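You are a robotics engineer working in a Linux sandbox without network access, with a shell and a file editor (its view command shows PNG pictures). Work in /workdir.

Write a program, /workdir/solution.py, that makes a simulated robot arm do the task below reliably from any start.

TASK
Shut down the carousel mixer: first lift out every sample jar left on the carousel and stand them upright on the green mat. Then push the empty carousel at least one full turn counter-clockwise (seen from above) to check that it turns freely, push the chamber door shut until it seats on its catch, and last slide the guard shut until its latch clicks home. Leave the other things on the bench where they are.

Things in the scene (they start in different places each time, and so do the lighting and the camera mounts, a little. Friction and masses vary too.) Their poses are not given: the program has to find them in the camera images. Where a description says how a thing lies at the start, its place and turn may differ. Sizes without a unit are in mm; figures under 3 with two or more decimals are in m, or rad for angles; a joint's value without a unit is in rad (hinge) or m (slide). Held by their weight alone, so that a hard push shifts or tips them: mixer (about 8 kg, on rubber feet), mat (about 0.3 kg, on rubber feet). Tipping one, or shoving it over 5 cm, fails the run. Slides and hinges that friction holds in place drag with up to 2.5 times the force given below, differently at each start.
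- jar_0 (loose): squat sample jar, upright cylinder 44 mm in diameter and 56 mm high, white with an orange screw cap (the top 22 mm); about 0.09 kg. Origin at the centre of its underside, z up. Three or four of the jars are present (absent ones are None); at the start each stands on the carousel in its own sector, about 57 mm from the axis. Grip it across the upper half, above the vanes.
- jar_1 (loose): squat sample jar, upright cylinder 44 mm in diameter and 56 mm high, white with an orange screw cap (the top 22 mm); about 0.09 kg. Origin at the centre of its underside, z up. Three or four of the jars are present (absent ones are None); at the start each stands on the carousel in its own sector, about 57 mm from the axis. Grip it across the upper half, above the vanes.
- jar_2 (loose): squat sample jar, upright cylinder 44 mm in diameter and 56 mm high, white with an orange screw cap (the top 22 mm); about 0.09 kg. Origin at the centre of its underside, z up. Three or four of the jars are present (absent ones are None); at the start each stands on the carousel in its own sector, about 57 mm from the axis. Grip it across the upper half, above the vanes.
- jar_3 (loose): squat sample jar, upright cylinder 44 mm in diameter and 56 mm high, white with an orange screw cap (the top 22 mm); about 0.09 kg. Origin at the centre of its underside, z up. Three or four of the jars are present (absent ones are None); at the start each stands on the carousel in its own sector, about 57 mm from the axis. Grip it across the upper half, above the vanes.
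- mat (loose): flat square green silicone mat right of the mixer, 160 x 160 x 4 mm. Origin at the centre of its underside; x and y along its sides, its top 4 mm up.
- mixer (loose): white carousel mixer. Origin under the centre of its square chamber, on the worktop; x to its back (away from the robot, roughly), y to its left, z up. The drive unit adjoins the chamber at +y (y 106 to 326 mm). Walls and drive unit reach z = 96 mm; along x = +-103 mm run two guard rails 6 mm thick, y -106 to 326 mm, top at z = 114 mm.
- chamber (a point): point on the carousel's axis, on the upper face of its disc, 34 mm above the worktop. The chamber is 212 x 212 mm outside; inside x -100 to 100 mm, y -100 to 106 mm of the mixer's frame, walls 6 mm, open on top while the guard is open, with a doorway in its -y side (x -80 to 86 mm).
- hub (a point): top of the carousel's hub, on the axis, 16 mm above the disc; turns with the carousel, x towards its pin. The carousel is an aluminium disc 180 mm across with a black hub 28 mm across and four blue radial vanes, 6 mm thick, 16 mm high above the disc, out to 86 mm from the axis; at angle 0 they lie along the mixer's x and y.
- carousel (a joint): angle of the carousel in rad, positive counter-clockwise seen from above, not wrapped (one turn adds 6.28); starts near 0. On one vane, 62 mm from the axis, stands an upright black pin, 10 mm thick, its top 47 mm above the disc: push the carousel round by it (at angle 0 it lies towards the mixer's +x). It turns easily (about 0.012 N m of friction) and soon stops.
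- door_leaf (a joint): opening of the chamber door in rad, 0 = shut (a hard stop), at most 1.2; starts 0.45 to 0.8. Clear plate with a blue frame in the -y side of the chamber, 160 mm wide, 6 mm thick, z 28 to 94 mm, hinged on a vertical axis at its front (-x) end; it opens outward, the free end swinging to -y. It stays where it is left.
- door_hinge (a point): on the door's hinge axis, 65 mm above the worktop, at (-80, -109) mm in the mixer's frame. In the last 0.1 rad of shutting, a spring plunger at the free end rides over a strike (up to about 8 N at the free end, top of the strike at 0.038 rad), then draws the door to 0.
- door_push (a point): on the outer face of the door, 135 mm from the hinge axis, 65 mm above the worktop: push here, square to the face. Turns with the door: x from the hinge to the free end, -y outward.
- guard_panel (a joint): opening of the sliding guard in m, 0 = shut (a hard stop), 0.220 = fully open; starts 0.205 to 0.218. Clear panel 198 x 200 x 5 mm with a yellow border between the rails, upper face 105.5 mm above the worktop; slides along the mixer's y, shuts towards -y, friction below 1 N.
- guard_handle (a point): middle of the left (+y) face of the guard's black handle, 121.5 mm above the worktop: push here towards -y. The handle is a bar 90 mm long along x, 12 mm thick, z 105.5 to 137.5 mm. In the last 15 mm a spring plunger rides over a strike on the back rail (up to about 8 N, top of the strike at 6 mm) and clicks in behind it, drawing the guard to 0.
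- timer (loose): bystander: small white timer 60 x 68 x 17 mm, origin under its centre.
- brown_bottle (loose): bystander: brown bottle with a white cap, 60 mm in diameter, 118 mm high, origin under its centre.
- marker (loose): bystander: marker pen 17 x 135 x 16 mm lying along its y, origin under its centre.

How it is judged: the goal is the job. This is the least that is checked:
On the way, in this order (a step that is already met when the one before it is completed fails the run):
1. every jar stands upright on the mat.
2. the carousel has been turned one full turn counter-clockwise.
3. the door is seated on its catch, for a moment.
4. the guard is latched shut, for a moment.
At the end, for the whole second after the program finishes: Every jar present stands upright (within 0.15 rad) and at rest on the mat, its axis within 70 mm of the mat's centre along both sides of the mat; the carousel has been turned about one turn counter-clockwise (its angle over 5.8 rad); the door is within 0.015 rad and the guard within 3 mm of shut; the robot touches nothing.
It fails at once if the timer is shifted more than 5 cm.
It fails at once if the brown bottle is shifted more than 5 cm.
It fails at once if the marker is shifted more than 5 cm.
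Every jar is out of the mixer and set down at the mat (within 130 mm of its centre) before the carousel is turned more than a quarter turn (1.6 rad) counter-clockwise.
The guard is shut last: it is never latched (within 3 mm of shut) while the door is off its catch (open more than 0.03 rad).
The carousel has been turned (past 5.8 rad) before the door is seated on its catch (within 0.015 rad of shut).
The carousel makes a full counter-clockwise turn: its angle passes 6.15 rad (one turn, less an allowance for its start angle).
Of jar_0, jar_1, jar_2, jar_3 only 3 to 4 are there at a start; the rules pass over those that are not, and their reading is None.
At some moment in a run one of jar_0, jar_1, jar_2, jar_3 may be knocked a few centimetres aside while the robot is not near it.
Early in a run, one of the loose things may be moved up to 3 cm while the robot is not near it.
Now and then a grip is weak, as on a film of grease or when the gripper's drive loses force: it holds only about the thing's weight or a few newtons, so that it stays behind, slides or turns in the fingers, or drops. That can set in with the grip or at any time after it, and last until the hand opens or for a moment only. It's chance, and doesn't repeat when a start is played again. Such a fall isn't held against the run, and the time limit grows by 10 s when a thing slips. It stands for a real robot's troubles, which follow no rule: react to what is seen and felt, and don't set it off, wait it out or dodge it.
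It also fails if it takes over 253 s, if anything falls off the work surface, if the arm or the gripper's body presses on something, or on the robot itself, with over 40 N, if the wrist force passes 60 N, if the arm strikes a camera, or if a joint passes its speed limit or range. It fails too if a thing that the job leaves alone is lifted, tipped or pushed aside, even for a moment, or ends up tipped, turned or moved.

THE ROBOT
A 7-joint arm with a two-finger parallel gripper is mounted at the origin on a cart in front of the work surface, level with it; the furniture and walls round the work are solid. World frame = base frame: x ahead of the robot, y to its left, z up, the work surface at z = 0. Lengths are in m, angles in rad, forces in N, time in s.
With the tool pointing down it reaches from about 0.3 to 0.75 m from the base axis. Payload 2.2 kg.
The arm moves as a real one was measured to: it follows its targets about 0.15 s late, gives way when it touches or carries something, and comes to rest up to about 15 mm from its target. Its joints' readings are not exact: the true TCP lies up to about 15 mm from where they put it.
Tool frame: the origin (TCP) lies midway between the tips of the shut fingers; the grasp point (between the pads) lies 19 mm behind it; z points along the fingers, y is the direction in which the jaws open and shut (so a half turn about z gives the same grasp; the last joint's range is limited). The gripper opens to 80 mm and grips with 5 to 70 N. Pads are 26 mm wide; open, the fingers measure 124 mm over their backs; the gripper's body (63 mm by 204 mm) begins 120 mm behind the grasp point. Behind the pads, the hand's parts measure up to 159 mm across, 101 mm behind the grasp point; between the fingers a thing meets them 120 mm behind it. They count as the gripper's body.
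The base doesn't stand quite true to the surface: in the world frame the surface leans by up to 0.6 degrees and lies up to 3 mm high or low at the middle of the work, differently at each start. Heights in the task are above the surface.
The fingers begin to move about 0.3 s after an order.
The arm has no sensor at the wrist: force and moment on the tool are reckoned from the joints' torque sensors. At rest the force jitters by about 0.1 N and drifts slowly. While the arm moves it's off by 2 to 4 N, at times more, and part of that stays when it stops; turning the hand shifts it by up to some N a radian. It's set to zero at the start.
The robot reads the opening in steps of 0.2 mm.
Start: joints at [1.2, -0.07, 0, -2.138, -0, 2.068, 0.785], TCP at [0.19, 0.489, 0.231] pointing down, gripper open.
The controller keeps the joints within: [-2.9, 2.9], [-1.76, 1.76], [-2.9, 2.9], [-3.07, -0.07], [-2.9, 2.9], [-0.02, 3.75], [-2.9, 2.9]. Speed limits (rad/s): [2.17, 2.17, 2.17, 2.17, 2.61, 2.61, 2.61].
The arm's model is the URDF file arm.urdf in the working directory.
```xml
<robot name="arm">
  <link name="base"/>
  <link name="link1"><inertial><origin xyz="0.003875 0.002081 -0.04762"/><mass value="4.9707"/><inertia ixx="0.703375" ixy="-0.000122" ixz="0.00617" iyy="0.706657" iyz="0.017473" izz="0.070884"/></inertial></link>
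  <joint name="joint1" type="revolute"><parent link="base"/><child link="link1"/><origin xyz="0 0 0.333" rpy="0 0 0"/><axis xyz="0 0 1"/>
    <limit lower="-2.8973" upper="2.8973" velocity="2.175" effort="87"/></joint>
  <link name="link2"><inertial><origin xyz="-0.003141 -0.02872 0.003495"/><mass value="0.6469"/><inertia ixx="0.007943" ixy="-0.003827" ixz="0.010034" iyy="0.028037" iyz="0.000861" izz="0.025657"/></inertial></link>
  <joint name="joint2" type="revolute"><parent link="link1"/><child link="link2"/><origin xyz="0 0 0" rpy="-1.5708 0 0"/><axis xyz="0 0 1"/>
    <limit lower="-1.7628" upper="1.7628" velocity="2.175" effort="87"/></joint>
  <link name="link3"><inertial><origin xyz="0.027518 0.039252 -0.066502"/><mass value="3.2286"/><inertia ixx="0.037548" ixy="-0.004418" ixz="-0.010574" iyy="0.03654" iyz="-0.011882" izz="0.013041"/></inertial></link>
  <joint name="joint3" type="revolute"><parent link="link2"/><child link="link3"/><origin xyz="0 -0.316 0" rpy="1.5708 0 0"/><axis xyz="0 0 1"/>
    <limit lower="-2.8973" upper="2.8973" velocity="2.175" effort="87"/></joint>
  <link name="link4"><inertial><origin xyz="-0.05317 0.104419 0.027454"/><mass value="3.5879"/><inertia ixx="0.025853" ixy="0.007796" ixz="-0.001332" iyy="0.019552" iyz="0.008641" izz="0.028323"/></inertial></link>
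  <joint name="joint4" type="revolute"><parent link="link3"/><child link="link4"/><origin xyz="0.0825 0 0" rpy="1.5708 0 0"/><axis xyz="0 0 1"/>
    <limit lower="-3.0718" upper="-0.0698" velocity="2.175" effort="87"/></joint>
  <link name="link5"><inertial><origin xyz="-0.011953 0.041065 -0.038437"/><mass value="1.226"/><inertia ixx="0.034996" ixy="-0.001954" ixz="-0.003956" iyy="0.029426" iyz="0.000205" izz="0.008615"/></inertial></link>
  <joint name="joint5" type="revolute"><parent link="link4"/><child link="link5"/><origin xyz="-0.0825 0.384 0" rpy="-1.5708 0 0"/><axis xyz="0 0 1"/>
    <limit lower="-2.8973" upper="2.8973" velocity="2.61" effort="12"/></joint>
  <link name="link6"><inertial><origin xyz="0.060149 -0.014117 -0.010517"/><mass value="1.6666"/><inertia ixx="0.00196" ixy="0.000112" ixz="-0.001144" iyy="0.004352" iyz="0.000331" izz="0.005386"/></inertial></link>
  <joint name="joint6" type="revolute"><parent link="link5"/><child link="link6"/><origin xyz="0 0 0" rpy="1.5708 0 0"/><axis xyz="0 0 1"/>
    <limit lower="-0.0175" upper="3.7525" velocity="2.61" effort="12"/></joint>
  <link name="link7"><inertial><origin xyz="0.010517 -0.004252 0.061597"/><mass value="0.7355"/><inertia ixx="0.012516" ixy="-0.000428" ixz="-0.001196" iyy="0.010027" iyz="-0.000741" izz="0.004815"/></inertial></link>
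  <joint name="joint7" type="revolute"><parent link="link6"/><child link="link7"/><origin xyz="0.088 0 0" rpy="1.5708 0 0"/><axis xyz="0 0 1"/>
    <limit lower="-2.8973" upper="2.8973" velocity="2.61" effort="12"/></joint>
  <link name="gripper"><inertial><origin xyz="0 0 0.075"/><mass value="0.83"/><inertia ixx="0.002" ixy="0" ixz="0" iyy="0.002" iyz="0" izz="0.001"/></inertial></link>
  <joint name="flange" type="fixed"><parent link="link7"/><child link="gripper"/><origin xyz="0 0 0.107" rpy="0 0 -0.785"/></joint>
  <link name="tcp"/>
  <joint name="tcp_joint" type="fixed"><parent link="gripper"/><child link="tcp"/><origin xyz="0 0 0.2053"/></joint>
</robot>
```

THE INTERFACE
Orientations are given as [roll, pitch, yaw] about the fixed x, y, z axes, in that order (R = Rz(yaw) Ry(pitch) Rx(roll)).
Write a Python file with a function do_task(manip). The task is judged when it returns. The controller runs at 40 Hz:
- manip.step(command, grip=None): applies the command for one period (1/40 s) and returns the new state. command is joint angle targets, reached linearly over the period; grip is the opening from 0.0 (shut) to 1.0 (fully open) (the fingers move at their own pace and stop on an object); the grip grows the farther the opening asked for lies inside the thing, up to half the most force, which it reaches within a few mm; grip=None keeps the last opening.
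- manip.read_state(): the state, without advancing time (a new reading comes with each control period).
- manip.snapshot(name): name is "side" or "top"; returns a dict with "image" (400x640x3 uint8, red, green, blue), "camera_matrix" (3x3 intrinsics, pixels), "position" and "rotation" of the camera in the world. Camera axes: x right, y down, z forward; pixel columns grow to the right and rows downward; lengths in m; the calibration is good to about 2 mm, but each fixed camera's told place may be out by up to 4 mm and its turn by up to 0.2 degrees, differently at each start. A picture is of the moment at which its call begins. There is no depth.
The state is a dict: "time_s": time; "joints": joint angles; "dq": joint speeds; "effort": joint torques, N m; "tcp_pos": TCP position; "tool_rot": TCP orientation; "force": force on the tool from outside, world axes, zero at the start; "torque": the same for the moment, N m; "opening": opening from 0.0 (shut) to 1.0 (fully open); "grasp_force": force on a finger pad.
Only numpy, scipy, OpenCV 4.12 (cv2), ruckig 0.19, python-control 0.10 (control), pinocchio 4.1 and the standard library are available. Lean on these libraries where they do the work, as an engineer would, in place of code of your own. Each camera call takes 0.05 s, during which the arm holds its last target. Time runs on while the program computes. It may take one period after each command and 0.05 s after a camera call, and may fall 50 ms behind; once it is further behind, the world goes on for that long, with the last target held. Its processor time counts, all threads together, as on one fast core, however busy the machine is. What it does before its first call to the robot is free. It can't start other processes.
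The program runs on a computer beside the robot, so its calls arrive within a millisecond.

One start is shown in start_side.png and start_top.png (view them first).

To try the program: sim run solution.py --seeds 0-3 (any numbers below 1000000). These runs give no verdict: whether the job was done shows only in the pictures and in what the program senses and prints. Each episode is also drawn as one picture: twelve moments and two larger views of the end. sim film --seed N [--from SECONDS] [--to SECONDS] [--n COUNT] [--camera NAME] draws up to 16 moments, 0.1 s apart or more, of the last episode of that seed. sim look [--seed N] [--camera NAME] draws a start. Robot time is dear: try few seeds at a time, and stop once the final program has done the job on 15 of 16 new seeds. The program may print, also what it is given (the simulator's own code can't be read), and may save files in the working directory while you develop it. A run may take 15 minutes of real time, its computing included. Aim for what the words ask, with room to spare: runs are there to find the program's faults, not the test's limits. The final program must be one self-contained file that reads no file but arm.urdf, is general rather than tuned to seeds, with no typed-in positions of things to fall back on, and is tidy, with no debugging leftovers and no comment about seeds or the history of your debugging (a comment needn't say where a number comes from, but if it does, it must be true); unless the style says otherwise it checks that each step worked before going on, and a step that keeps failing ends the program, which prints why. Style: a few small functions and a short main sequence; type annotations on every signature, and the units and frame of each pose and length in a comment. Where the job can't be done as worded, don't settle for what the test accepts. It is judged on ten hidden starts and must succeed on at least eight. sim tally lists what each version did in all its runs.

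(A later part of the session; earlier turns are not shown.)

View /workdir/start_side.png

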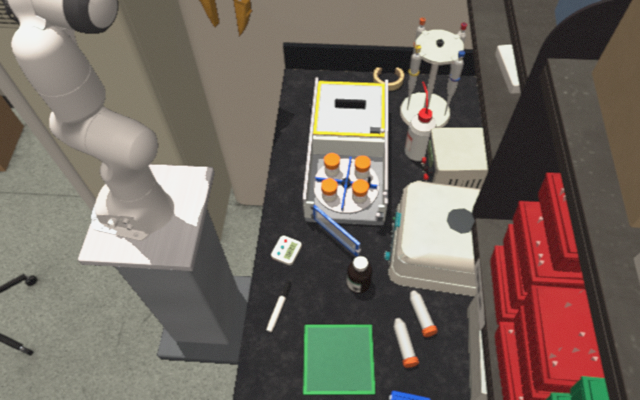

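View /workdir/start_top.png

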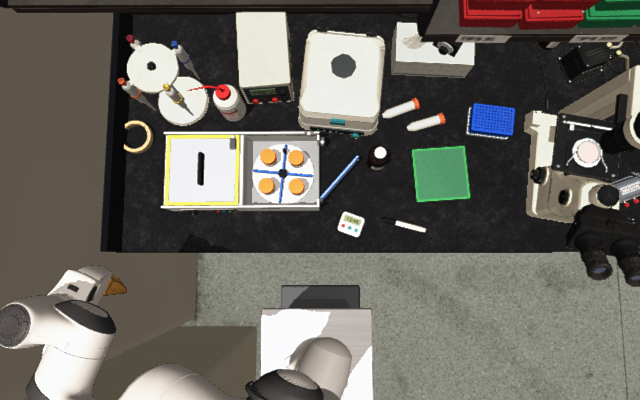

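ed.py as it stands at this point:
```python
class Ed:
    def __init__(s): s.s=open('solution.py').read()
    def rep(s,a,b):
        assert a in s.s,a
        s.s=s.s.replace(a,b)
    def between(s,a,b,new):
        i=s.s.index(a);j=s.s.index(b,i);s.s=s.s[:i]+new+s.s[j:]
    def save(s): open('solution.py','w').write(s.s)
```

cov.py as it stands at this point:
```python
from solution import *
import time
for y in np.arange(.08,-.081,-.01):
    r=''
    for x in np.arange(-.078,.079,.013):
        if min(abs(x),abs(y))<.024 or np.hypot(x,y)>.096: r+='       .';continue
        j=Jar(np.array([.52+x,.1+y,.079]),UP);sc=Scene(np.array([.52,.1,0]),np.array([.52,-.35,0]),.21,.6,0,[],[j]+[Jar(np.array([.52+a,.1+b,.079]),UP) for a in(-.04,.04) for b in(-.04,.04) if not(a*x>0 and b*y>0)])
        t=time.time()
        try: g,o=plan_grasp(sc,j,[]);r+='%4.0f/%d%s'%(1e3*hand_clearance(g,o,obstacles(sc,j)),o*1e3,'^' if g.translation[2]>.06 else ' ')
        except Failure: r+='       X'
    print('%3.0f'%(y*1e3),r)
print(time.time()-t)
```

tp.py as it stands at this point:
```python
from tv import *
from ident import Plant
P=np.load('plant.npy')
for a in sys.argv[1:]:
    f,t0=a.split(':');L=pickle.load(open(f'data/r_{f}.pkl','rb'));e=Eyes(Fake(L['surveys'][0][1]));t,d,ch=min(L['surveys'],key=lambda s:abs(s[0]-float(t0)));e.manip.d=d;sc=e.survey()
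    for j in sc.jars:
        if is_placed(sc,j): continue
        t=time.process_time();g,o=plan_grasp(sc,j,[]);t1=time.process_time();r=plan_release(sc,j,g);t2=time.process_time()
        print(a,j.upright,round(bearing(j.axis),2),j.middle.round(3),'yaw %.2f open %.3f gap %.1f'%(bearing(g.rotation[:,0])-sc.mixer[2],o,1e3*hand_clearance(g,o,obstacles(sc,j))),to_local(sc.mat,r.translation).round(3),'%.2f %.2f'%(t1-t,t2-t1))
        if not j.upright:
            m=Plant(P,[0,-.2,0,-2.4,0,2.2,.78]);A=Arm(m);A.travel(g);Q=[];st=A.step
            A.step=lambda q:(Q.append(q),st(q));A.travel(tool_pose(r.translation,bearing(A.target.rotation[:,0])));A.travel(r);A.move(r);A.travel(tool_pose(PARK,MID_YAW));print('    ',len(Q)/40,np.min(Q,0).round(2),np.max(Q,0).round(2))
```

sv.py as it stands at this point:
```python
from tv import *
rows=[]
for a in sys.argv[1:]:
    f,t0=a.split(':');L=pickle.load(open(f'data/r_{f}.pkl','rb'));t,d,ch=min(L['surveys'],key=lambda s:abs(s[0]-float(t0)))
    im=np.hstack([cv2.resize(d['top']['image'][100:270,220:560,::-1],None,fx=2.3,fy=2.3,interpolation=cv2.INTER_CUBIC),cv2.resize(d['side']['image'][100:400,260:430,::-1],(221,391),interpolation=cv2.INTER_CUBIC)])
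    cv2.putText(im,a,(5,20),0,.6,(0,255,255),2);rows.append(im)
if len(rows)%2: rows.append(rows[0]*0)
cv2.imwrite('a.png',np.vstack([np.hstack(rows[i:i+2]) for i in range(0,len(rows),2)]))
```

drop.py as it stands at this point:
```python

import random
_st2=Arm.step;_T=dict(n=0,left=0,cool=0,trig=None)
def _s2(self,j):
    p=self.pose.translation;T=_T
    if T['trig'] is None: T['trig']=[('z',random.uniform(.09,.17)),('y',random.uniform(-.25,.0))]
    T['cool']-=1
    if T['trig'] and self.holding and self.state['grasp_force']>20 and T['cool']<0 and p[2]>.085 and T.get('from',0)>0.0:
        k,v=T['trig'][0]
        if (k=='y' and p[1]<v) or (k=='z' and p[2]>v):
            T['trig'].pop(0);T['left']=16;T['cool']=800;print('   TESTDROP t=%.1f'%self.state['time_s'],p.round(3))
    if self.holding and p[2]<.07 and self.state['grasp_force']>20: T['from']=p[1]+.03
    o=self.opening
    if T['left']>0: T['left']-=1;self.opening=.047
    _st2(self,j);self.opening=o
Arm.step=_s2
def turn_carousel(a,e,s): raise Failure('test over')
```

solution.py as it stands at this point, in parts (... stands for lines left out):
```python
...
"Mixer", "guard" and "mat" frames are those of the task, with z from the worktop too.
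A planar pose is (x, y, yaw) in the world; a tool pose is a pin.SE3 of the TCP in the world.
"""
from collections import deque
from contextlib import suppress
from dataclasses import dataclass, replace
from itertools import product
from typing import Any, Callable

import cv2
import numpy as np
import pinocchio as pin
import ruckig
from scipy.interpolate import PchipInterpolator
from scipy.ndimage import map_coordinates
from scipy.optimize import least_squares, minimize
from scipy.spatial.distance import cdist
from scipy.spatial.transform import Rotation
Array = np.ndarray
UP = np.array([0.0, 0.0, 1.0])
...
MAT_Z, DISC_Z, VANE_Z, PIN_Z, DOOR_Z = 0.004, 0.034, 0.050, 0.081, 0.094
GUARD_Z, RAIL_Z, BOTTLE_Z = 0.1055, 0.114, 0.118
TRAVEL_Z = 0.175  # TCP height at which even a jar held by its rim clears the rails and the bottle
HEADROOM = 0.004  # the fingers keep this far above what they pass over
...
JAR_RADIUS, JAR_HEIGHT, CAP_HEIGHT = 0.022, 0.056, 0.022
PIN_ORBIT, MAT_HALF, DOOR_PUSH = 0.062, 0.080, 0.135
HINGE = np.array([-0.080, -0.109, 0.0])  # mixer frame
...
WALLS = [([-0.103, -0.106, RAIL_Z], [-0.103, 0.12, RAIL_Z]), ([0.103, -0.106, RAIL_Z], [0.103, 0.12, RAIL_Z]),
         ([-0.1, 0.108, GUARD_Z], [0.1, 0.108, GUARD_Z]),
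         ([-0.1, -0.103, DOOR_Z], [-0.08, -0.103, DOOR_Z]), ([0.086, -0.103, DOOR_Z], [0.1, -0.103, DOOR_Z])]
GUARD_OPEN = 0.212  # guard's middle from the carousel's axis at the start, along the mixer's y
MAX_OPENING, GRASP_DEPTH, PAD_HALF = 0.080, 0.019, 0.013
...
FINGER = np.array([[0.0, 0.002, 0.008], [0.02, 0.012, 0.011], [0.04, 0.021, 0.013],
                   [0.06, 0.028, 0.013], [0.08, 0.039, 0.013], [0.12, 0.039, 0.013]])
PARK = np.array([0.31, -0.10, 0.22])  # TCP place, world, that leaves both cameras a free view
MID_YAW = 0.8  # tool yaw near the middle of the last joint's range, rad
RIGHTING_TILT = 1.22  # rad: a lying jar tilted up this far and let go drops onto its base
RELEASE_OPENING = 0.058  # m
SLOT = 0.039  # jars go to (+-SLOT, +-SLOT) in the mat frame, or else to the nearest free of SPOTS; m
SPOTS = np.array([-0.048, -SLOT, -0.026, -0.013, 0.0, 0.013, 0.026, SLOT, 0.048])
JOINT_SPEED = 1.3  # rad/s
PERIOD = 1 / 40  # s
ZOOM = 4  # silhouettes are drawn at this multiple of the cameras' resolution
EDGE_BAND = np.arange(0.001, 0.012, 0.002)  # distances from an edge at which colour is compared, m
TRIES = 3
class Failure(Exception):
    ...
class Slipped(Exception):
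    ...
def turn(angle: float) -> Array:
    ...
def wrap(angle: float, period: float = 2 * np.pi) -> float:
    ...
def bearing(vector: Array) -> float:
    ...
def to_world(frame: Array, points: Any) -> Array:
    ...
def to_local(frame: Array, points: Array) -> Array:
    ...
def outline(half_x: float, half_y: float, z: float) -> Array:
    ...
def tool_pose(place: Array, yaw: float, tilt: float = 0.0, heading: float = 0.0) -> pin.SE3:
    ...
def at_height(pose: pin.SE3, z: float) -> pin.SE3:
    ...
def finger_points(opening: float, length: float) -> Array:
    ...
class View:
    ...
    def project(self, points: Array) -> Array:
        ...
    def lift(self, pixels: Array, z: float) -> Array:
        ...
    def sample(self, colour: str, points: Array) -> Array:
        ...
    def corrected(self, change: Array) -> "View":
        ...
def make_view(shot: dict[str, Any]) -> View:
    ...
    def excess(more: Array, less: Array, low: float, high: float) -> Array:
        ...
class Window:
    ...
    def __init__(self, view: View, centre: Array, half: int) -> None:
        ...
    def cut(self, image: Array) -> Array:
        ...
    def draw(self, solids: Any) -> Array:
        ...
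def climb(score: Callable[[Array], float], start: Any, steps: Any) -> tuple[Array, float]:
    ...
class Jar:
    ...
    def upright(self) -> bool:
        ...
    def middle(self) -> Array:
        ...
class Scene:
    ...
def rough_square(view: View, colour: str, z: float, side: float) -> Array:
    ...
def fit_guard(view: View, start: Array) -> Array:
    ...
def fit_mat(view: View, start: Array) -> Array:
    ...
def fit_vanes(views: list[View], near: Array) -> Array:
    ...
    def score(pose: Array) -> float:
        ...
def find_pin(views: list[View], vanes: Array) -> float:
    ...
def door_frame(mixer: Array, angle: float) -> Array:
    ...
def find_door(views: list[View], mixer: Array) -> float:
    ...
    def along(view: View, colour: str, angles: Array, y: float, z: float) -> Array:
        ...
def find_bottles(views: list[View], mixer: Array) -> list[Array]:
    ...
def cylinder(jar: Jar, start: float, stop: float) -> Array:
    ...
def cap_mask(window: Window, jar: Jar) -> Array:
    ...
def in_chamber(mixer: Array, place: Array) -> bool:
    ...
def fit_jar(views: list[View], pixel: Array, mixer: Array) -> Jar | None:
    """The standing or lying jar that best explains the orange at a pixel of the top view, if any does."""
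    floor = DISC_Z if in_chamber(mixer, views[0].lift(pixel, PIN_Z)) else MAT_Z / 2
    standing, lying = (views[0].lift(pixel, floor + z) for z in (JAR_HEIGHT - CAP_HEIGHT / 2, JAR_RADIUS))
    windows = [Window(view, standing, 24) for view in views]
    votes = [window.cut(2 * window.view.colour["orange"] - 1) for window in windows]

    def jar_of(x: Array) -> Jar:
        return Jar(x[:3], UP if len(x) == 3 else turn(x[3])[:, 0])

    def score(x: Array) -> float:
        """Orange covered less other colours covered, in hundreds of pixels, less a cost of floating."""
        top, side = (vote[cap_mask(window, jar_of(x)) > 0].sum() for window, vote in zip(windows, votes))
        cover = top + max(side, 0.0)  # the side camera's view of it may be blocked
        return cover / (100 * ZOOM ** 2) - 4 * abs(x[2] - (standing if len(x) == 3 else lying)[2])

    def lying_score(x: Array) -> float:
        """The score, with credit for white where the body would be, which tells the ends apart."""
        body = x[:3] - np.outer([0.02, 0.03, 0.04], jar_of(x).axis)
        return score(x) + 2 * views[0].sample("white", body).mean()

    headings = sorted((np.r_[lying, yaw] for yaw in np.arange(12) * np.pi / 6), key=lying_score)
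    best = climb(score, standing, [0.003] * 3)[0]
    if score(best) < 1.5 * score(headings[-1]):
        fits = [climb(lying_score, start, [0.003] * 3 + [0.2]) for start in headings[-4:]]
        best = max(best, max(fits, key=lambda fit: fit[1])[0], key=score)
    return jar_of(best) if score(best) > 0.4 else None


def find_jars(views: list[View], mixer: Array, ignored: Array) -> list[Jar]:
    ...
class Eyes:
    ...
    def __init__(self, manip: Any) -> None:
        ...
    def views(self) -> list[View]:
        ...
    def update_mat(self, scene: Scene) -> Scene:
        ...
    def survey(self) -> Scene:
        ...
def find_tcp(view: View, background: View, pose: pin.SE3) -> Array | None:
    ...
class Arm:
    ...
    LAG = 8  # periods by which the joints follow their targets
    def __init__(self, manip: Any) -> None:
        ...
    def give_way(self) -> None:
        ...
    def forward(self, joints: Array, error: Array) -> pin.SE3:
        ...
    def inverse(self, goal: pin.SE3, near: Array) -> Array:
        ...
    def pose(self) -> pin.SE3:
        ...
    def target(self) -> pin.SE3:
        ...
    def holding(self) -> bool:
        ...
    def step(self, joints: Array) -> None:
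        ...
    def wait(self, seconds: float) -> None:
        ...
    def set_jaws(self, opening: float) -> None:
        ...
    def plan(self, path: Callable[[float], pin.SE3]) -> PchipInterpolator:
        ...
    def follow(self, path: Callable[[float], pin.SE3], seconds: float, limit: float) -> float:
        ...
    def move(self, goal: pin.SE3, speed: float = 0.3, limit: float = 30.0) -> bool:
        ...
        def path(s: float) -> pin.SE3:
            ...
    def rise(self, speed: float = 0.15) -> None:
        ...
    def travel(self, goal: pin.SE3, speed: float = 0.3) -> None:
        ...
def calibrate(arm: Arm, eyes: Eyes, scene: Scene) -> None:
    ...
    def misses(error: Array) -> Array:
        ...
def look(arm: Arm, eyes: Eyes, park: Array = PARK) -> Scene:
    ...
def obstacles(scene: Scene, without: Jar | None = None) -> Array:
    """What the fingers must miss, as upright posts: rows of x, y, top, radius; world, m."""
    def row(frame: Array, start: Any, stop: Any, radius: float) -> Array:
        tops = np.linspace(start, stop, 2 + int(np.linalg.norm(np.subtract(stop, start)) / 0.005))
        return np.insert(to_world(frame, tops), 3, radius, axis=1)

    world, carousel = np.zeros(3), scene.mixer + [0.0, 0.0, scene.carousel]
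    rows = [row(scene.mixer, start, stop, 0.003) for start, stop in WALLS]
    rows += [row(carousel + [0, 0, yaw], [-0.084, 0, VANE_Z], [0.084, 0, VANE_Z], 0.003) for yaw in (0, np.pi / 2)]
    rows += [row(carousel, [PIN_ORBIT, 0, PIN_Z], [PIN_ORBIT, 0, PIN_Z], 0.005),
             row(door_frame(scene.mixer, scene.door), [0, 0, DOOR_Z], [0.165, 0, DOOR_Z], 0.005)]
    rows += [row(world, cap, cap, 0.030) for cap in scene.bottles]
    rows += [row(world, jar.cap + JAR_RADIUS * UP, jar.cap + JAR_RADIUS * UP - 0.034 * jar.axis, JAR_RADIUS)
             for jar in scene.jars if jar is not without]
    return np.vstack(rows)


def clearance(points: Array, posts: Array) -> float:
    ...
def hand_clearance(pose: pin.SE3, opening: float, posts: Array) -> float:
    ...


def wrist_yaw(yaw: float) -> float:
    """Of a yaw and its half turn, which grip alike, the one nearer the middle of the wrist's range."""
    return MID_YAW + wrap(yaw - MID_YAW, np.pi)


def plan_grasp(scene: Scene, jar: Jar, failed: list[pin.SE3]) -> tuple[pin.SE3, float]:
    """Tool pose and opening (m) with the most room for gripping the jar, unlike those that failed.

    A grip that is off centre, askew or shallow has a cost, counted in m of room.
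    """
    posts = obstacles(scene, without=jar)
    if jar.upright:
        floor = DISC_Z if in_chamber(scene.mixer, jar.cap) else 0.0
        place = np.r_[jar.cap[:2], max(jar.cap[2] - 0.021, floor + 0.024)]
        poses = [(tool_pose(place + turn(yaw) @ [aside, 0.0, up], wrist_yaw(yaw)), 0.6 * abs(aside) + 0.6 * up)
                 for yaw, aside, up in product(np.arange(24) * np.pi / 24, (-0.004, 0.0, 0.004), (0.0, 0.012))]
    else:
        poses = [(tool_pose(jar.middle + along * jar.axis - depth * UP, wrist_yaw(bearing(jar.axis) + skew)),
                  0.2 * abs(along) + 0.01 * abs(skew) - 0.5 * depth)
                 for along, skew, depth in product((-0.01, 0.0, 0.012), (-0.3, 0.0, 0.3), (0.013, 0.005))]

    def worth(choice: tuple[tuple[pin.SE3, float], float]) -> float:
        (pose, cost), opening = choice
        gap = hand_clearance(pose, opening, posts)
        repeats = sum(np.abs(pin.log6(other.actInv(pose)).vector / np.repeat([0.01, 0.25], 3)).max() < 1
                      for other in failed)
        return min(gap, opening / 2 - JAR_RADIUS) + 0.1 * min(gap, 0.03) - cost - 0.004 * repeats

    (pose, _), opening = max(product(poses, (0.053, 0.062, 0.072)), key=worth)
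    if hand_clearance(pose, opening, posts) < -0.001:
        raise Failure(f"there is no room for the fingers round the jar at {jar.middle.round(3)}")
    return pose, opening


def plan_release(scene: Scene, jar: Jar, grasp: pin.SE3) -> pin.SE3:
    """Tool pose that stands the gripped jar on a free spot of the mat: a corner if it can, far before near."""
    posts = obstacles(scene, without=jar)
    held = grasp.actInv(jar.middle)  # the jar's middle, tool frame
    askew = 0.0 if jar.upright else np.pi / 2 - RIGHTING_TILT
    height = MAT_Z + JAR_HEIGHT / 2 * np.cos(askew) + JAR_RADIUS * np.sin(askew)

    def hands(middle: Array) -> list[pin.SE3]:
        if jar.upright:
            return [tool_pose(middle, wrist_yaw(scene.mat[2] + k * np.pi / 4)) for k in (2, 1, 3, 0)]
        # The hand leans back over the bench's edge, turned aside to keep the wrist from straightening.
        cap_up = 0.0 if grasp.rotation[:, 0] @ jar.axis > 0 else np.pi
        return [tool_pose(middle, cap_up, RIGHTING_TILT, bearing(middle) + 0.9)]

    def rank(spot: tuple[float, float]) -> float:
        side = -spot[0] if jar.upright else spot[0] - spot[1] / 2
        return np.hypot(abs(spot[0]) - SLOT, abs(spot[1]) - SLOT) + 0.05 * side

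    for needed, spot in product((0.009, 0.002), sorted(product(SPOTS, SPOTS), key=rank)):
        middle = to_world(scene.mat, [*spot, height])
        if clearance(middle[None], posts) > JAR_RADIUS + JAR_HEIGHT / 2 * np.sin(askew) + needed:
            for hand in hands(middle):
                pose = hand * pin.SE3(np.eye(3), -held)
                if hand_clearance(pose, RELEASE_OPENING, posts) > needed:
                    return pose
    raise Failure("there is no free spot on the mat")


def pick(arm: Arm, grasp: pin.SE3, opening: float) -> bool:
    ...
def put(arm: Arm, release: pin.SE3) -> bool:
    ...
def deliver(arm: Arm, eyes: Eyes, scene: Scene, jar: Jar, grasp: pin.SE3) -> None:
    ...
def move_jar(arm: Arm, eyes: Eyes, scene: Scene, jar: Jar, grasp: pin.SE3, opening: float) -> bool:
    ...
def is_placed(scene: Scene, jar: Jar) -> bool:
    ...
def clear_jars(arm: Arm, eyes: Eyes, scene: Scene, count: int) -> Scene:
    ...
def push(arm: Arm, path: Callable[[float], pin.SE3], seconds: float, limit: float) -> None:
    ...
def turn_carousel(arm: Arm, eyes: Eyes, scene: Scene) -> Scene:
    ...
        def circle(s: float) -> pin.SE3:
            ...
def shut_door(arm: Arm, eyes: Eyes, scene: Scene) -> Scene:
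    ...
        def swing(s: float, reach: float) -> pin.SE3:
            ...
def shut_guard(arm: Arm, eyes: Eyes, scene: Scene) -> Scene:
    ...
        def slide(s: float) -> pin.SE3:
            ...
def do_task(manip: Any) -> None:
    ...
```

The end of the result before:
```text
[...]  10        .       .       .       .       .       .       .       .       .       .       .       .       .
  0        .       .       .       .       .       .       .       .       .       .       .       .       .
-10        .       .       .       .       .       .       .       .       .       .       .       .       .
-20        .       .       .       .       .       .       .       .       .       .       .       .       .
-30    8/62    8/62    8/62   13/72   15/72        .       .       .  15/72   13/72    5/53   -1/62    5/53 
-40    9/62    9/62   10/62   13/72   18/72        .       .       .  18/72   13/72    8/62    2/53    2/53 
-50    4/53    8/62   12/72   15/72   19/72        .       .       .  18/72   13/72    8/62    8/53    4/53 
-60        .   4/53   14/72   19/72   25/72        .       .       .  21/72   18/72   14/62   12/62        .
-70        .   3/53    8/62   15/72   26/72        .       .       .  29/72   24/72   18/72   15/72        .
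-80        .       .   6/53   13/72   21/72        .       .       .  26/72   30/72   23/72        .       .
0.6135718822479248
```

```bash
cd /workdir; python - <<'E'
from ed import Ed
e=Ed()
e.between('def plan_grasp','def plan_release','''def grips(jar: Jar, awkward: bool) -> Iterator[tuple[pin.SE3, float]]:
    """Tool poses that grip the jar, each with a cost (in m of room) for being off centre, askew or shallow."""
    def options(plain: float, *others: float) -> tuple[float, ...]:
        return (plain, *others) if awkward else (plain,)

    if jar.upright:
        for yaw, aside, up, lean in product(np.arange(24) * np.pi / 24, options(0.0, -0.004, 0.004),
                                            options(0.0, 0.012), options(0.0, -0.3, 0.3)):
            pose = tool_pose(jar.cap + turn(yaw) @ [aside, 0.0, up - 0.002], 0.0, lean, wrist_yaw(yaw))
            pose.translation += GRASP_DEPTH * pose.rotation[:, 2]
            yield pose, 0.6 * (abs(aside) + up) + 0.005 * abs(lean)
    else:
        for along, skew, up in product(options(0.0, -0.01, 0.012), options(0.0, -0.3, 0.3), options(0.0, 0.008)):
            place = jar.middle + along * jar.axis + (up - 0.013) * UP
            yield tool_pose(place, wrist_yaw(bearing(jar.axis) + skew)), 0.2 * abs(along) + 0.01 * abs(skew) + up / 2


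def plan_grasp(scene: Scene, jar: Jar, failed: list[pin.SE3]) -> tuple[pin.SE3, float]:
    """Tool pose and opening (m) with the most room for gripping the jar, unlike those that failed."""
    posts = obstacles(scene, without=jar)

    def worth(choice: tuple[tuple[pin.SE3, float], float]) -> float:
        (pose, cost), opening = choice
        gap = hand_clearance(pose, opening, posts)
        repeats = sum(np.abs(pin.log6(other.actInv(pose)).vector / np.repeat([0.01, 0.25], 3)).max() < 1
                      for other in failed)
        return min(gap, opening / 2 - JAR_RADIUS) + 0.1 * min(gap, 0.03) - cost - 0.003 * repeats

    for awkward in (False, True):
        best = max(product(grips(jar, awkward), (0.053, 0.062, 0.072)), key=worth)
        if worth(best) > 0.007:
            break
    (pose, _), opening = best
    if hand_clearance(pose, opening, posts) < -0.001:
        raise Failure(f"there is no room for the fingers round the jar at {jar.middle.round(3)}")
    return pose, opening


''')
e.rep('''            return [tool_pose(middle, wrist_yaw(scene.mat[2] + k * np.pi / 4)) for k in (2, 1, 3, 0)]
''','''            unturned = turn(-bearing(grasp.rotation[:, 0])) @ grasp.rotation
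            return [pin.SE3(turn(wrist_yaw(scene.mat[2] + k * np.pi / 4)) @ unturned, middle) for k in (2, 1, 3, 0)]
''')
e.rep("Any, Callable","Any, Callable, Iterator")
e.rep('''    return jar_of(best) if score''','''    if len(best) == 3 and best[2] < standing[2] + 0.005:  # within the cameras' error of the floor
        best[2] = standing[2]
    return jar_of(best) if score''')
e.save()
s=open('drop.py').read().replace("T['trig']=[('z',random.uniform(.09,.17)),('y',random.uniform(-.25,.0))]","T['trig']=[('y',random.uniform(-.25,-.05)),('y',random.uniform(-.25,-.05))]").replace("p[2]>.085 and","p[2]>.16 and");open('drop.py','w').write(s)
E
python cov.py;python tp.py 911358411:26 917560212:115 988724379:131;python mkdev.py drop.py; cp dev.py dev_d.py; time sim run dev_d.py --seeds 8-11 | grep -v 'lim 7'
```

```text
 80        .       .       X   8/53    7/62        .       .       .   7/62    8/53        X       .       .
 70        .       X   4/53    7/62    8/62        .       .       .   8/62    7/62    4/53        X       .
 60        .   5/53    7/53   11/62    9/72        .       .       .   9/72   11/62    7/53    5/53        .
 50    5/53    5/53    9/62    8/62   12/62        .       .       .  12/62    8/62    6/62    5/53    5/53 
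 40    9/62    9/62   10/62   10/72   13/72        .       .       .  13/72   10/72    8/62    6/53    5/62 
 30    8/62    8/62    8/62   11/62   15/72        .       .       .  15/72   11/62    7/62    2/62    4/72 
 20        .       .       .       .       .       .       .       .       .       .       .       .       .
 10        .       .       .       .       .       .       .       .       .       .       .       .       .
  0        .       .       .       .       .       .       .       .       .       .       .       .       .
-10        .       .       .       .       .       .       .       .       .       .       .       .       .
-20        .       .       .       .       .       .       .       .       .       .       .       .       .
-30    8/62    8/62    8/62   11/62   15/72        .       .       .  15/72   11/62    7/62    2/62    4/72 
-40    9/62    9/62   10/62   13/72   18/72        .       .       .  18/72   13/72   12/72    6/53    5/62 
-50    4/53    8/62   12/72   15/72   19/72        .       .       .  18/72   13/72    8/62    8/53    4/53 
-60        .   9/62   10/72   19/72   25/72        .       .       .  21/72   18/72   14/62   12/62        .
-70        .   7/62    8/62   15/72   26/72        .       .       .  29/72   24/72   18/72   11/72        .
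-80        .       .  12/72   13/72   21/72        .       .       .  26/72   30/72   23/72        .       .
0.10624003410339355
911358411:26 True 0.0 [0.51  0.179 0.062] yaw 0.70 open 0.072 gap 11.9 [ 0.039 -0.039  0.028] 0.11 0.00
911358411:26 True 0.0 [0.504 0.103 0.062] yaw 0.70 open 0.072 gap 9.4 [ 0.039 -0.039  0.028] 0.11 0.00
911358411:26 True 0.0 [0.585 0.101 0.062] yaw 0.44 open 0.072 gap 18.7 [ 0.039 -0.039  0.028] 0.11 0.00
911358411:26 False -1.63 [ 0.607 -0.079  0.024] yaw 1.86 open 0.062 gap 7.3 [-0.024  0.047  0.044] 0.07 0.00
     10.975 [-0.85 -0.78 -0.04 -2.75 -0.    1.97 -1.45] [-0.15  0.54  0.45 -1.89  1.69  2.46  1.41]
917560212:115 True 0.0 [0.436 0.159 0.062] yaw -0.06 open 0.062 gap 9.0 [-0.036  0.042  0.028] 1.88 0.00
988724379:131 True 0.0 [0.466 0.191 0.062] yaw 0.62 open 0.072 gap 11.6 [0.039 0.039 0.028] 0.11 0.00
988724379:131 False 0.86 [ 0.519 -0.044  0.021] yaw 1.12 open 0.072 gap 13.3 [-0.028  0.045  0.033] 0.07 0.00
     9.8 [-0.98 -0.74 -0.07 -2.78 -0.    1.98 -2.01] [-0.06  0.57  0.3  -1.97  1.69  2.46 -0.45]
seed 8: ran (27.04 s, 0.74 s of it while the program computed)
  peaks (forces smoothed over 0.04 s; joint_speed as a share of its limit): {'wrist_N': 1.94, 'joint_speed': 0.5}
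  printed:
    t=0.3 mix[0.508, 0.154, 0.037] g=210.2 d=0.596 c=0.07 C[38,37,79] C[-41,38,79] C[38,-45,79] C[-40,-38,79]
     cal [[-3.7, -2.3, -4.6], [-3.4, 1.4, -4.7], [0.2, 5.6, -4.8]] res [[0.1, -0.4], [-0.4, -0.2], [-0.4, 0.3], [0.2, -0.0], None, [0.0, 0.3]]
    t=10.7 mix[0.508, 0.155, 0.037] g=210.0 d=0.598 c=0.07 C[38,37,79] C[38,-45,79] C[-40,-38,79] C[-41,38,79]
       TESTDROP t=20.8 [ 0.559 -0.142  0.173]
       GRIP t=16.7..21.1 F 35..35 open 41.1..41.1
    a jar was missed or slipped; looking again
    t=25.6 mix[0.508, 0.155, 0.037] g=210.1 d=0.558 c=0.07 C[-40,-38,79] C[38,37,79] C[-41,38,79] MLYING2.6[-50,314,23]
    stopped: there is no room for the fingers round the jar at [ 0.533 -0.044  0.023]
    data/r_1831536047.pkl
seed 9: ran (26.27 s, 0.89 s of it while the program computed)
  peaks (forces smoothed over 0.04 s; joint_speed as a share of its limit): {'wrist_N': 1.99, 'joint_speed': 0.5}
  printed:
    t=0.5 mix[0.509, 0.064, 0.035] g=215.8 d=0.776 c=0.05 C[44,-37,79] C[-38,39,79] C[37,36,79] C[-39,-42,79]
     cal [[2.6, 0.9, -5.3], [4.3, 4.5, -5.5], [7.7, 6.8, -5.2]] res [[-0.1, 0.0], [-0.3, 0.2], [0.3, -0.1], [0.6, -0.1], None, [-0.5, -0.1]]
    t=11.0 mix[0.509, 0.063, 0.035] g=215.7 d=0.778 c=0.05 C[-38,39,79] C[44,-37,79] C[-39,-42,79] C[37,36,79]
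       TESTDROP t=20.3 [ 0.559 -0.097  0.175]
       GRIP t=16.8..20.6 F 35..35 open 41.1..41.1
    a jar was missed or slipped; looking again
    t=24.9 mix[0.509, 0.064, 0.035] g=215.7 d=0.778 c=0.05 C[-38,39,79] C[37,36,79] C[-38,-42,79] MLYING2.4[-62,251,19]
    stopped: there is no room for the fingers round the jar at [ 0.484 -0.157  0.019]
    data/r_1839075008.pkl
seed 10: ran (82.08 s, 1.32 s of it while the program computed)
  peaks (forces smoothed over 0.04 s; joint_speed as a share of its limit): {'wrist_N': 12.02, 'joint_speed': 0.51}
  printed:
    t=0.5 mix[0.53, 0.127, -0.092] g=213.5 d=0.524 c=0.00 C[39,41,79] C[44,-41,79] C[-37,37,79]
     cal [[-1.5, -0.1, -6.3], [-1.6, 3.8, -6.4], [0.8, 7.3, -6.4]] res [[0.2, -0.4], [-0.4, -0.3], [-0.3, -0.1], None, [-0.0, 0.2], [0.1, 0.3]]
    t=10.5 mix[0.53, 0.127, -0.092] g=213.5 d=0.524 c=0.00 C[39,41,79] C[44,-41,79] C[-37,37,79]
       TESTDROP t=20.8 [ 0.584 -0.088  0.176]
       GRIP t=16.8..21.1 F 35..35 open 41.1..41.1
    a jar was missed or slipped; looking again
    t=25.5 mix[0.53, 0.126, -0.092] g=213.6 d=0.524 c=-0.02 M[102,39,47] C[-27,35,79] C[44,-41,79]
    t=45.7 mix[0.53, 0.126, -0.092] g=213.7 d=0.524 c=-0.02 M[38,-36,47] C[-27,35,79] C[44,-41,79]
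       TESTDROP t=55.9 [ 0.58  -0.193  0.175]
       GRIP t=51.8..56.2 F 35..35 open 41.1..41.1
    a jar was missed or slipped; looking again
    t=60.4 mix[0.53, 0.126, -0.092] g=213.6 d=0.524 c=-0.02 M[38,-36,47] M[27,50,47] C[-27,35,79]
    t=80.7 mix[0.53, 0.126, -0.093] g=213.6 d=0.518 c=-0.07 M[37,-36,47] M[-43,-37,47] M[27,51,47]
    stopped: test over
    data/r_1907520024.pkl
seed 11: ran (80.58 s, 1.65 s of it while the program computed)
  peaks (forces smoothed over 0.04 s; joint_speed as a share of its limit): {'wrist_N': 33.16, 'joint_speed': 0.53}
  printed:
    t=0.5 mix[0.508, 0.136, -0.113] g=204.2 d=0.774 c=-0.07 C[41,42,79] C[41,-41,79] C[-38,42,79] C[-40,-36,79]
     cal [[-8.5, -2.5, -4.4], [-6.9, 1.6, -4.3], [-3.6, 5.6, -4.5]] res [[0.0, -0.4], [-0.5, -0.2], [-0.2, -0.1], [0.1, 0.2], [-0.1, -0.1], [-0.3, 0.1]]
    t=10.4 mix[0.508, 0.136, -0.113] g=204.2 d=0.774 c=-0.07 C[41,42,79] C[41,-41,79] C[-38,42,79] C[-40,-36,79]
       TESTDROP t=20.6 [ 0.555 -0.073  0.177]
       GRIP t=16.5..21.0 F 35..35 open 41.1..41.1
    a jar was missed or slipped; looking again
    t=25.1 mix[0.508, 0.136, -0.113] g=204.2 d=0.774 c=-0.07 M[97,98,47] C[41,-41,79] C[-38,42,79] C[-30,-24,79]
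    t=44.7 mix[0.508, 0.136, -0.113] g=204.2 d=0.774 c=-0.07 M[37,-35,47] C[41,-41,79] C[-38,42,79] C[-30,-24,79]
       TESTDROP t=54.3 [ 0.549 -0.068  0.178]
       GRIP t=50.7..54.6 F 35..35 open 41.1..41.1
    a jar was missed or slipped; looking again
    t=58.9 mix[0.508, 0.136, -0.113] g=204.1 d=0.774 c=-0.07 M[37,-35,47] C[-38,42,79] C[-30,-25,79] MLYING1.9[140,80,22]
       stop t=62.0 lim 14 short [0.1, 17.5, 94.7]
    a jar was missed or slipped; looking again
    t=66.4 mix[0.508, 0.136, -0.113] g=204.1 d=0.776 c=-0.07 M[38,-36,47] C[-38,42,79] C[-30,-25,79] MLYING1.9[140,80,22]
       stop t=69.5 lim 14 short [-10.4, -0.2, 101.8]
    a jar was missed or slipped; looking again
    t=72.8 mix[0.508, 0.136, -0.113] g=204.1 d=0.776 c=-0.07 M[37,-35,47] C[-38,42,79] C[-30,-25,79] MLYING1.9[140,80,22]
       stop t=75.8 lim 14 short [-10.7, -0.4, 101.7]
    a jar was missed or slipped; looking again
    t=79.2 mix[0.508, 0.136, -0.113] g=204.1 d=0.776 c=-0.07 M[37,-35,47] C[-38,42,79] C[-30,-25,79] MLYING1.9[140,80,22]
    stopped: the jars could not all be stood on the mat
    data/r_1923887429.pkl
seed 8 drawn, picture: /workdir/pics/film_32_8.png
seed 9 drawn, picture: /workdir/pics/film_32_9.png
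seed 10 drawn, picture: /workdir/pics/film_32_10.png
seed 11 drawn, picture: /workdir/pics/film_32_11.png
4 run

real	2m46.189s
user	0m0.028s
sys	0m0.014s
```

```bash
cd /workdir; python sv.py 1831536047:26 1839075008:25 1923887429:59 1923887429:80;  sim film --seed 11 --from 60 --to 63 --n 6 --camera side
```

View /workdir/a.png

View /workdir/pics/part_4_11.png

```text
picture: /workdir/pics/part_4_11.png
```

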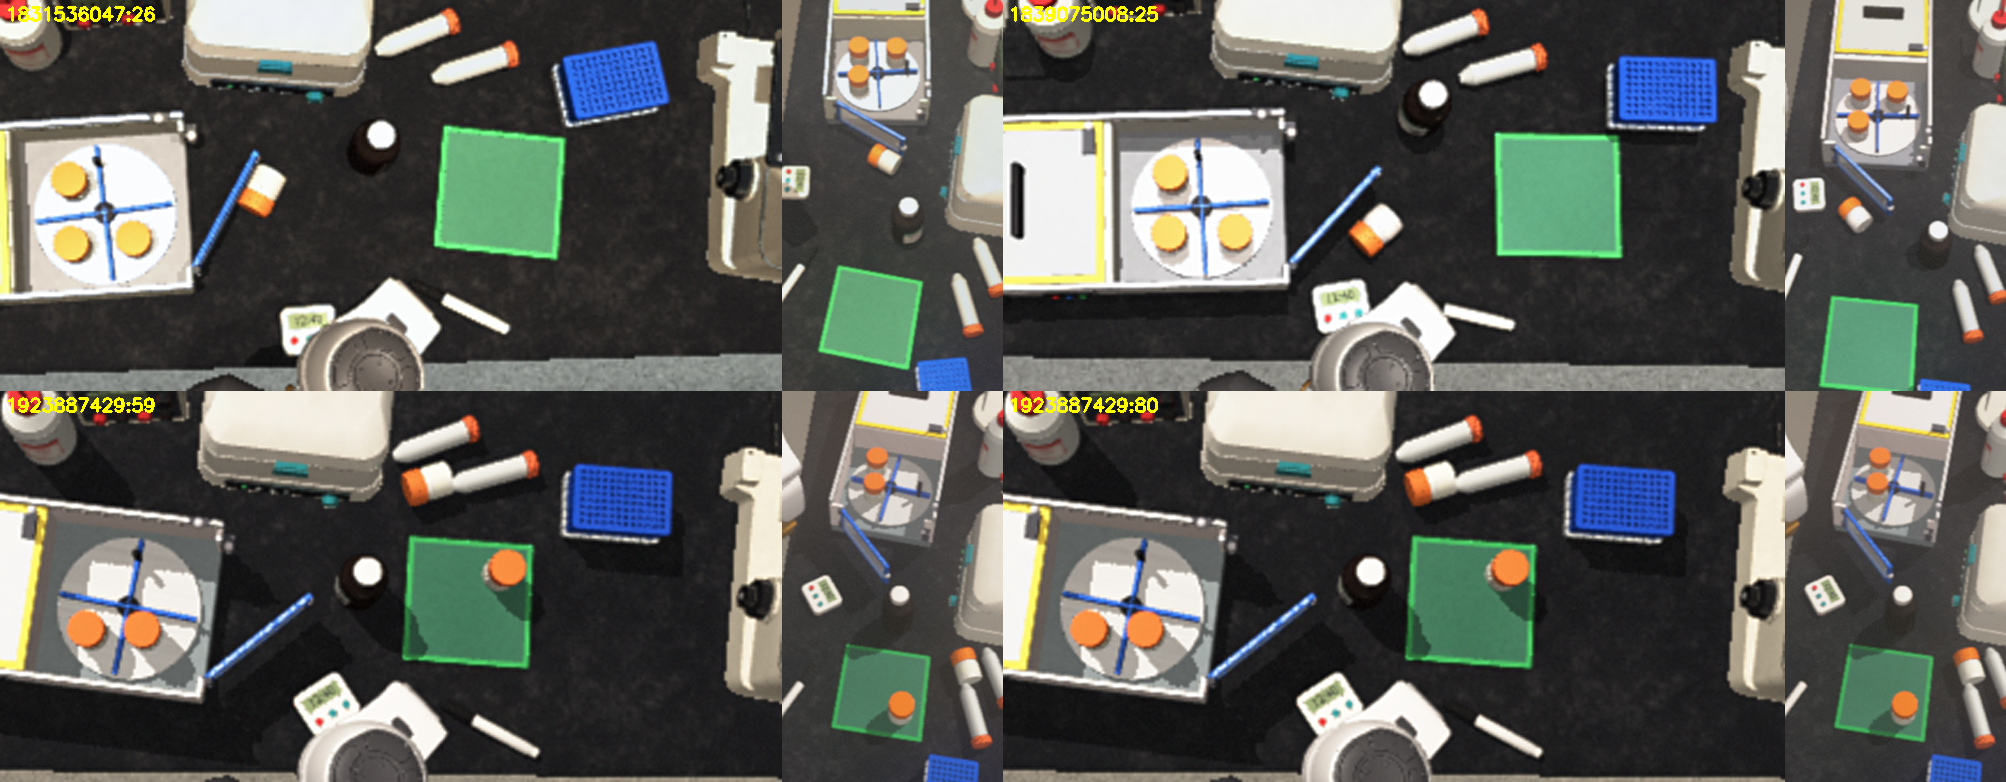

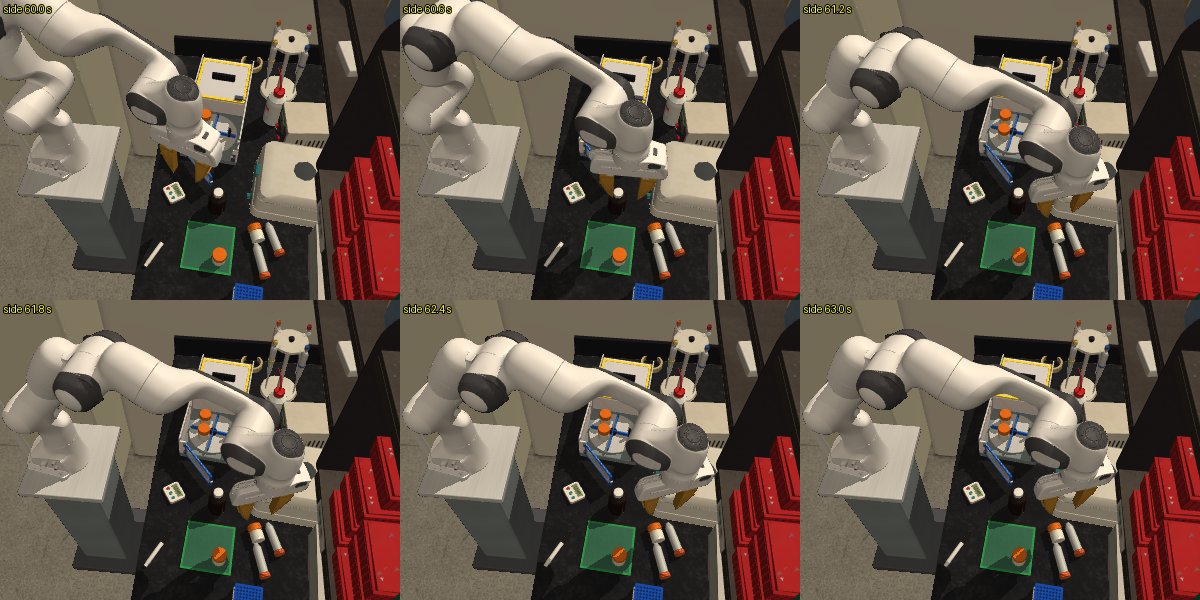

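```bash
cd /workdir; python - <<'E'
from ed import Ed
e=Ed()
e.rep('''    rows = [row(scene.mixer, start''','''    # The door yields to the back of a finger, so beside a jar it is only in the way of the tip.
    door_top = DOOR_Z if without is None else without.middle[2] - 0.005
    rows = [row(scene.mixer, start''')
e.rep("[0, 0, DOOR_Z], [0.165, 0, DOOR_Z], 0.005)","[0, 0, door_top], [0.165, 0, door_top], 0.004)")
e.save()
E
cat > lay.py <<'E'

_pr=plan_release;_N=[0]
def plan_release(sc,j,g):
    n=sum(is_placed(sc,k) for k in sc.jars)
    if j.upright and (_N[0],n) in ((0,0),(1,2)):
        _N[0]+=1;print('   TESTLAY')
        return _pr(sc,Jar(j.middle+.017*g.rotation[:,0],g.rotation[:,0]*(1 if abs(wrap(bearing(g.rotation[:,0])))<1.5 else -1)),g) if 0 else _lay(sc,j,g)
    return _pr(sc,j,g)
def _lay(sc,j,g):
    m=to_world(sc.mat,[-.035,.0 if _N[0]==1 else .0,.004+.031]);return tool_pose(m,0,1.22,bearing(m)+.9)*pin.SE3(np.eye(3),-g.actInv(j.middle))
def turn_carousel(a,e,s): raise Failure('test over')
E
python tp.py 1839075008:25;python mkdev.py lay.py; cp dev.py dev_d.py; time sim run dev_d.py --seeds 8-10
```

```text
1839075008:25 True 0.0 [0.47  0.101 0.062] yaw -0.69 open 0.072 gap 12.3 [ 0.039 -0.039  0.028] 0.10 0.00
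1839075008:25 True 0.0 [0.545 0.101 0.062] yaw -0.69 open 0.072 gap 13.4 [ 0.039 -0.039  0.028] 0.11 0.00
1839075008:25 True 0.0 [0.472 0.021 0.062] yaw 0.62 open 0.072 gap 12.3 [ 0.039 -0.039  0.028] 0.11 0.00
1839075008:25 False 2.32 [ 0.484 -0.158  0.019] yaw 2.29 open 0.062 gap 8.8 [-0.034  0.04   0.036] 0.07 0.00
     9.525 [-1.04 -0.74 -0.09 -2.78 -0.01  1.99 -2.17] [-0.23  0.59  0.31 -1.89  1.68  2.44 -0.53]
seed 8: ran (35.68 s, 0.95 s of it while the program computed)
  peaks (forces smoothed over 0.04 s; joint_speed as a share of its limit): {'wrist_N': 8.32, 'joint_speed': 0.51}
  printed:
    t=0.4 mix[0.508, 0.154, 0.037] g=210.2 d=0.598 c=0.07 C[-40,-38,79] C[38,37,79] C[38,-45,79] C[-41,38,79]
     cal [[-3.4, -2.3, -4.5], [-3.2, 1.4, -4.7], [0.3, 5.6, -4.7]] res [[0.1, -0.5], [-0.5, -0.2], [-0.3, 0.5], [0.2, -0.0], None, [0.1, 0.4]]
    t=10.9 mix[0.508, 0.154, 0.037] g=210.1 d=0.598 c=0.07 C[38,37,79] C[38,-44,79] C[-41,38,79] C[-40,-38,79]
       TESTLAY
    t=34.3 mix[0.508, 0.155, 0.037] g=210.2 d=0.588 c=0.07 C[-40,-38,79] C[38,37,79] C[-41,38,79] MLYING3.0[-167,348,23]
    stopped: there is no room for the fingers round the jar at [0.423 0.01  0.023]
    data/r_2064478693.pkl
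seed 9: ran (165.24 s, 2.04 s of it while the program computed)
  peaks (forces smoothed over 0.04 s; joint_speed as a share of its limit): {'wrist_N': 12.07, 'joint_speed': 0.57}
  printed:
    t=0.5 mix[0.509, 0.064, 0.035] g=215.8 d=0.776 c=0.05 C[44,-37,79] C[-38,39,79] C[37,36,79] C[-39,-42,79]
     cal [[2.6, 0.9, -5.3], [4.3, 4.5, -5.5], [7.7, 6.8, -5.2]] res [[-0.1, 0.0], [-0.3, 0.2], [0.3, -0.1], [0.6, -0.1], None, [-0.5, -0.1]]
    t=11.0 mix[0.509, 0.063, 0.035] g=215.8 d=0.778 c=0.05 C[44,-37,79] C[-38,39,79] C[37,36,79] C[-39,-42,79]
       TESTLAY
    t=34.0 mix[0.509, 0.064, 0.035] g=215.7 d=0.778 c=0.05 C[-38,39,79] C[-39,-42,79] C[37,36,79] MLYING-3.0[-58,-8,24]
       stop t=50.8 lim 7 short [0.7, -0.2, 6.9]
    t=56.5 mix[0.509, 0.064, 0.035] g=215.7 d=0.776 c=0.05 M[-109,81,47] C[-38,39,79] C[37,36,79] C[-39,-42,79]
       stop t=71.0 lim 7 short [0.1, 0.1, 10.8]
    t=76.4 mix[0.509, 0.064, 0.035] g=215.6 d=0.778 c=0.04 M[38,-32,47] C[-38,38,79] C[37,36,79] C[-38,-42,79]
       stop t=92.5 lim 7 short [0.1, 0.0, 10.2]
    t=97.3 mix[0.509, 0.064, 0.035] g=215.7 d=0.778 c=0.04 M[37,-30,47] M[35,48,47] C[-38,39,79] C[-39,-42,79]
       TESTLAY
    t=120.1 mix[0.509, 0.064, 0.035] g=215.7 d=0.776 c=0.05 M[38,-32,47] M[37,46,47] C[-38,39,79] MLYING-3.0[-57,-8,24]
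       stop t=136.9 lim 7 short [0.8, -0.2, 6.7]
    t=142.7 mix[0.509, 0.064, 0.035] g=215.8 d=0.776 c=0.05 M[38,-32,47] M[38,46,47] M[-49,34,47] C[-38,39,79]
       stop t=159.0 lim 7 short [0.4, 0.2, 10.8]
    t=163.8 mix[0.509, 0.064, 0.035] g=215.7 d=0.778 c=0.04 M[-38,-33,47] M[38,-30,47] M[37,48,47] M[-49,35,47]
    stopped: test over
    data/r_2233587746.pkl
seed 10: ran (123.12 s, 1.39 s of it while the program computed)
  peaks (forces smoothed over 0.04 s; joint_speed as a share of its limit): {'wrist_N': 11.01, 'joint_speed': 0.55}
  printed:
    t=0.3 mix[0.53, 0.126, -0.092] g=213.6 d=0.524 c=0.00 C[39,41,79] C[44,-40,79] C[-37,37,79]
     cal [[-1.8, -0.1, -6.3], [-1.7, 3.8, -6.3], [0.8, 7.3, -6.4]] res [[0.2, -0.3], [-0.3, -0.4], [-0.3, -0.0], None, [-0.0, 0.2], [0.1, 0.3]]
    t=10.4 mix[0.53, 0.126, -0.092] g=213.6 d=0.524 c=0.00 C[39,41,79] C[44,-41,79] C[-37,37,79]
       TESTLAY
       stop t=28.4 lim 7 short [0.7, -0.7, 7.0]
    t=33.4 mix[0.53, 0.126, -0.092] g=213.6 d=0.524 c=-0.02 C[-27,35,79] C[43,-41,79] MLYING-2.8[-68,-10,25]
       stop t=50.4 lim 7 short [0.9, -0.7, 3.5]
       GRIP t=39.6..50.7 F 17..35 open 39.9..41.1
    t=55.9 mix[0.53, 0.126, -0.092] g=213.6 d=0.524 c=-0.02 M[-43,34,47] C[-27,35,79] C[44,-41,79]
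       stop t=71.2 lim 7 short [0.0, -0.2, 6.5]
    t=76.1 mix[0.53, 0.126, -0.092] g=213.7 d=0.524 c=-0.02 M[-43,34,47] M[38,-33,47] C[-27,35,79]
       TESTLAY
       stop t=94.2 lim 7 short [0.5, -0.6, 5.0]
    t=99.2 mix[0.53, 0.126, -0.092] g=213.6 d=0.518 c=-0.08 M[-42,53,47] M[39,-33,47] MLYING-2.8[-65,-11,25]
       stop t=116.0 lim 7 short [0.9, -0.0, 6.9]
    t=121.7 mix[0.53, 0.126, -0.092] g=213.6 d=0.518 c=-0.08 M[-46,-44,47] M[-43,53,47] M[38,-33,47]
    stopped: test over
    data/r_2167068734.pkl
seed 8 drawn, picture: /workdir/pics/film_35_8.png
seed 9 drawn, picture: /workdir/pics/film_35_9.png
seed 10 drawn, picture: /workdir/pics/film_35_10.png
3 run

real	4m10.251s
user	0m0.031s
sys	0m0.008s
```

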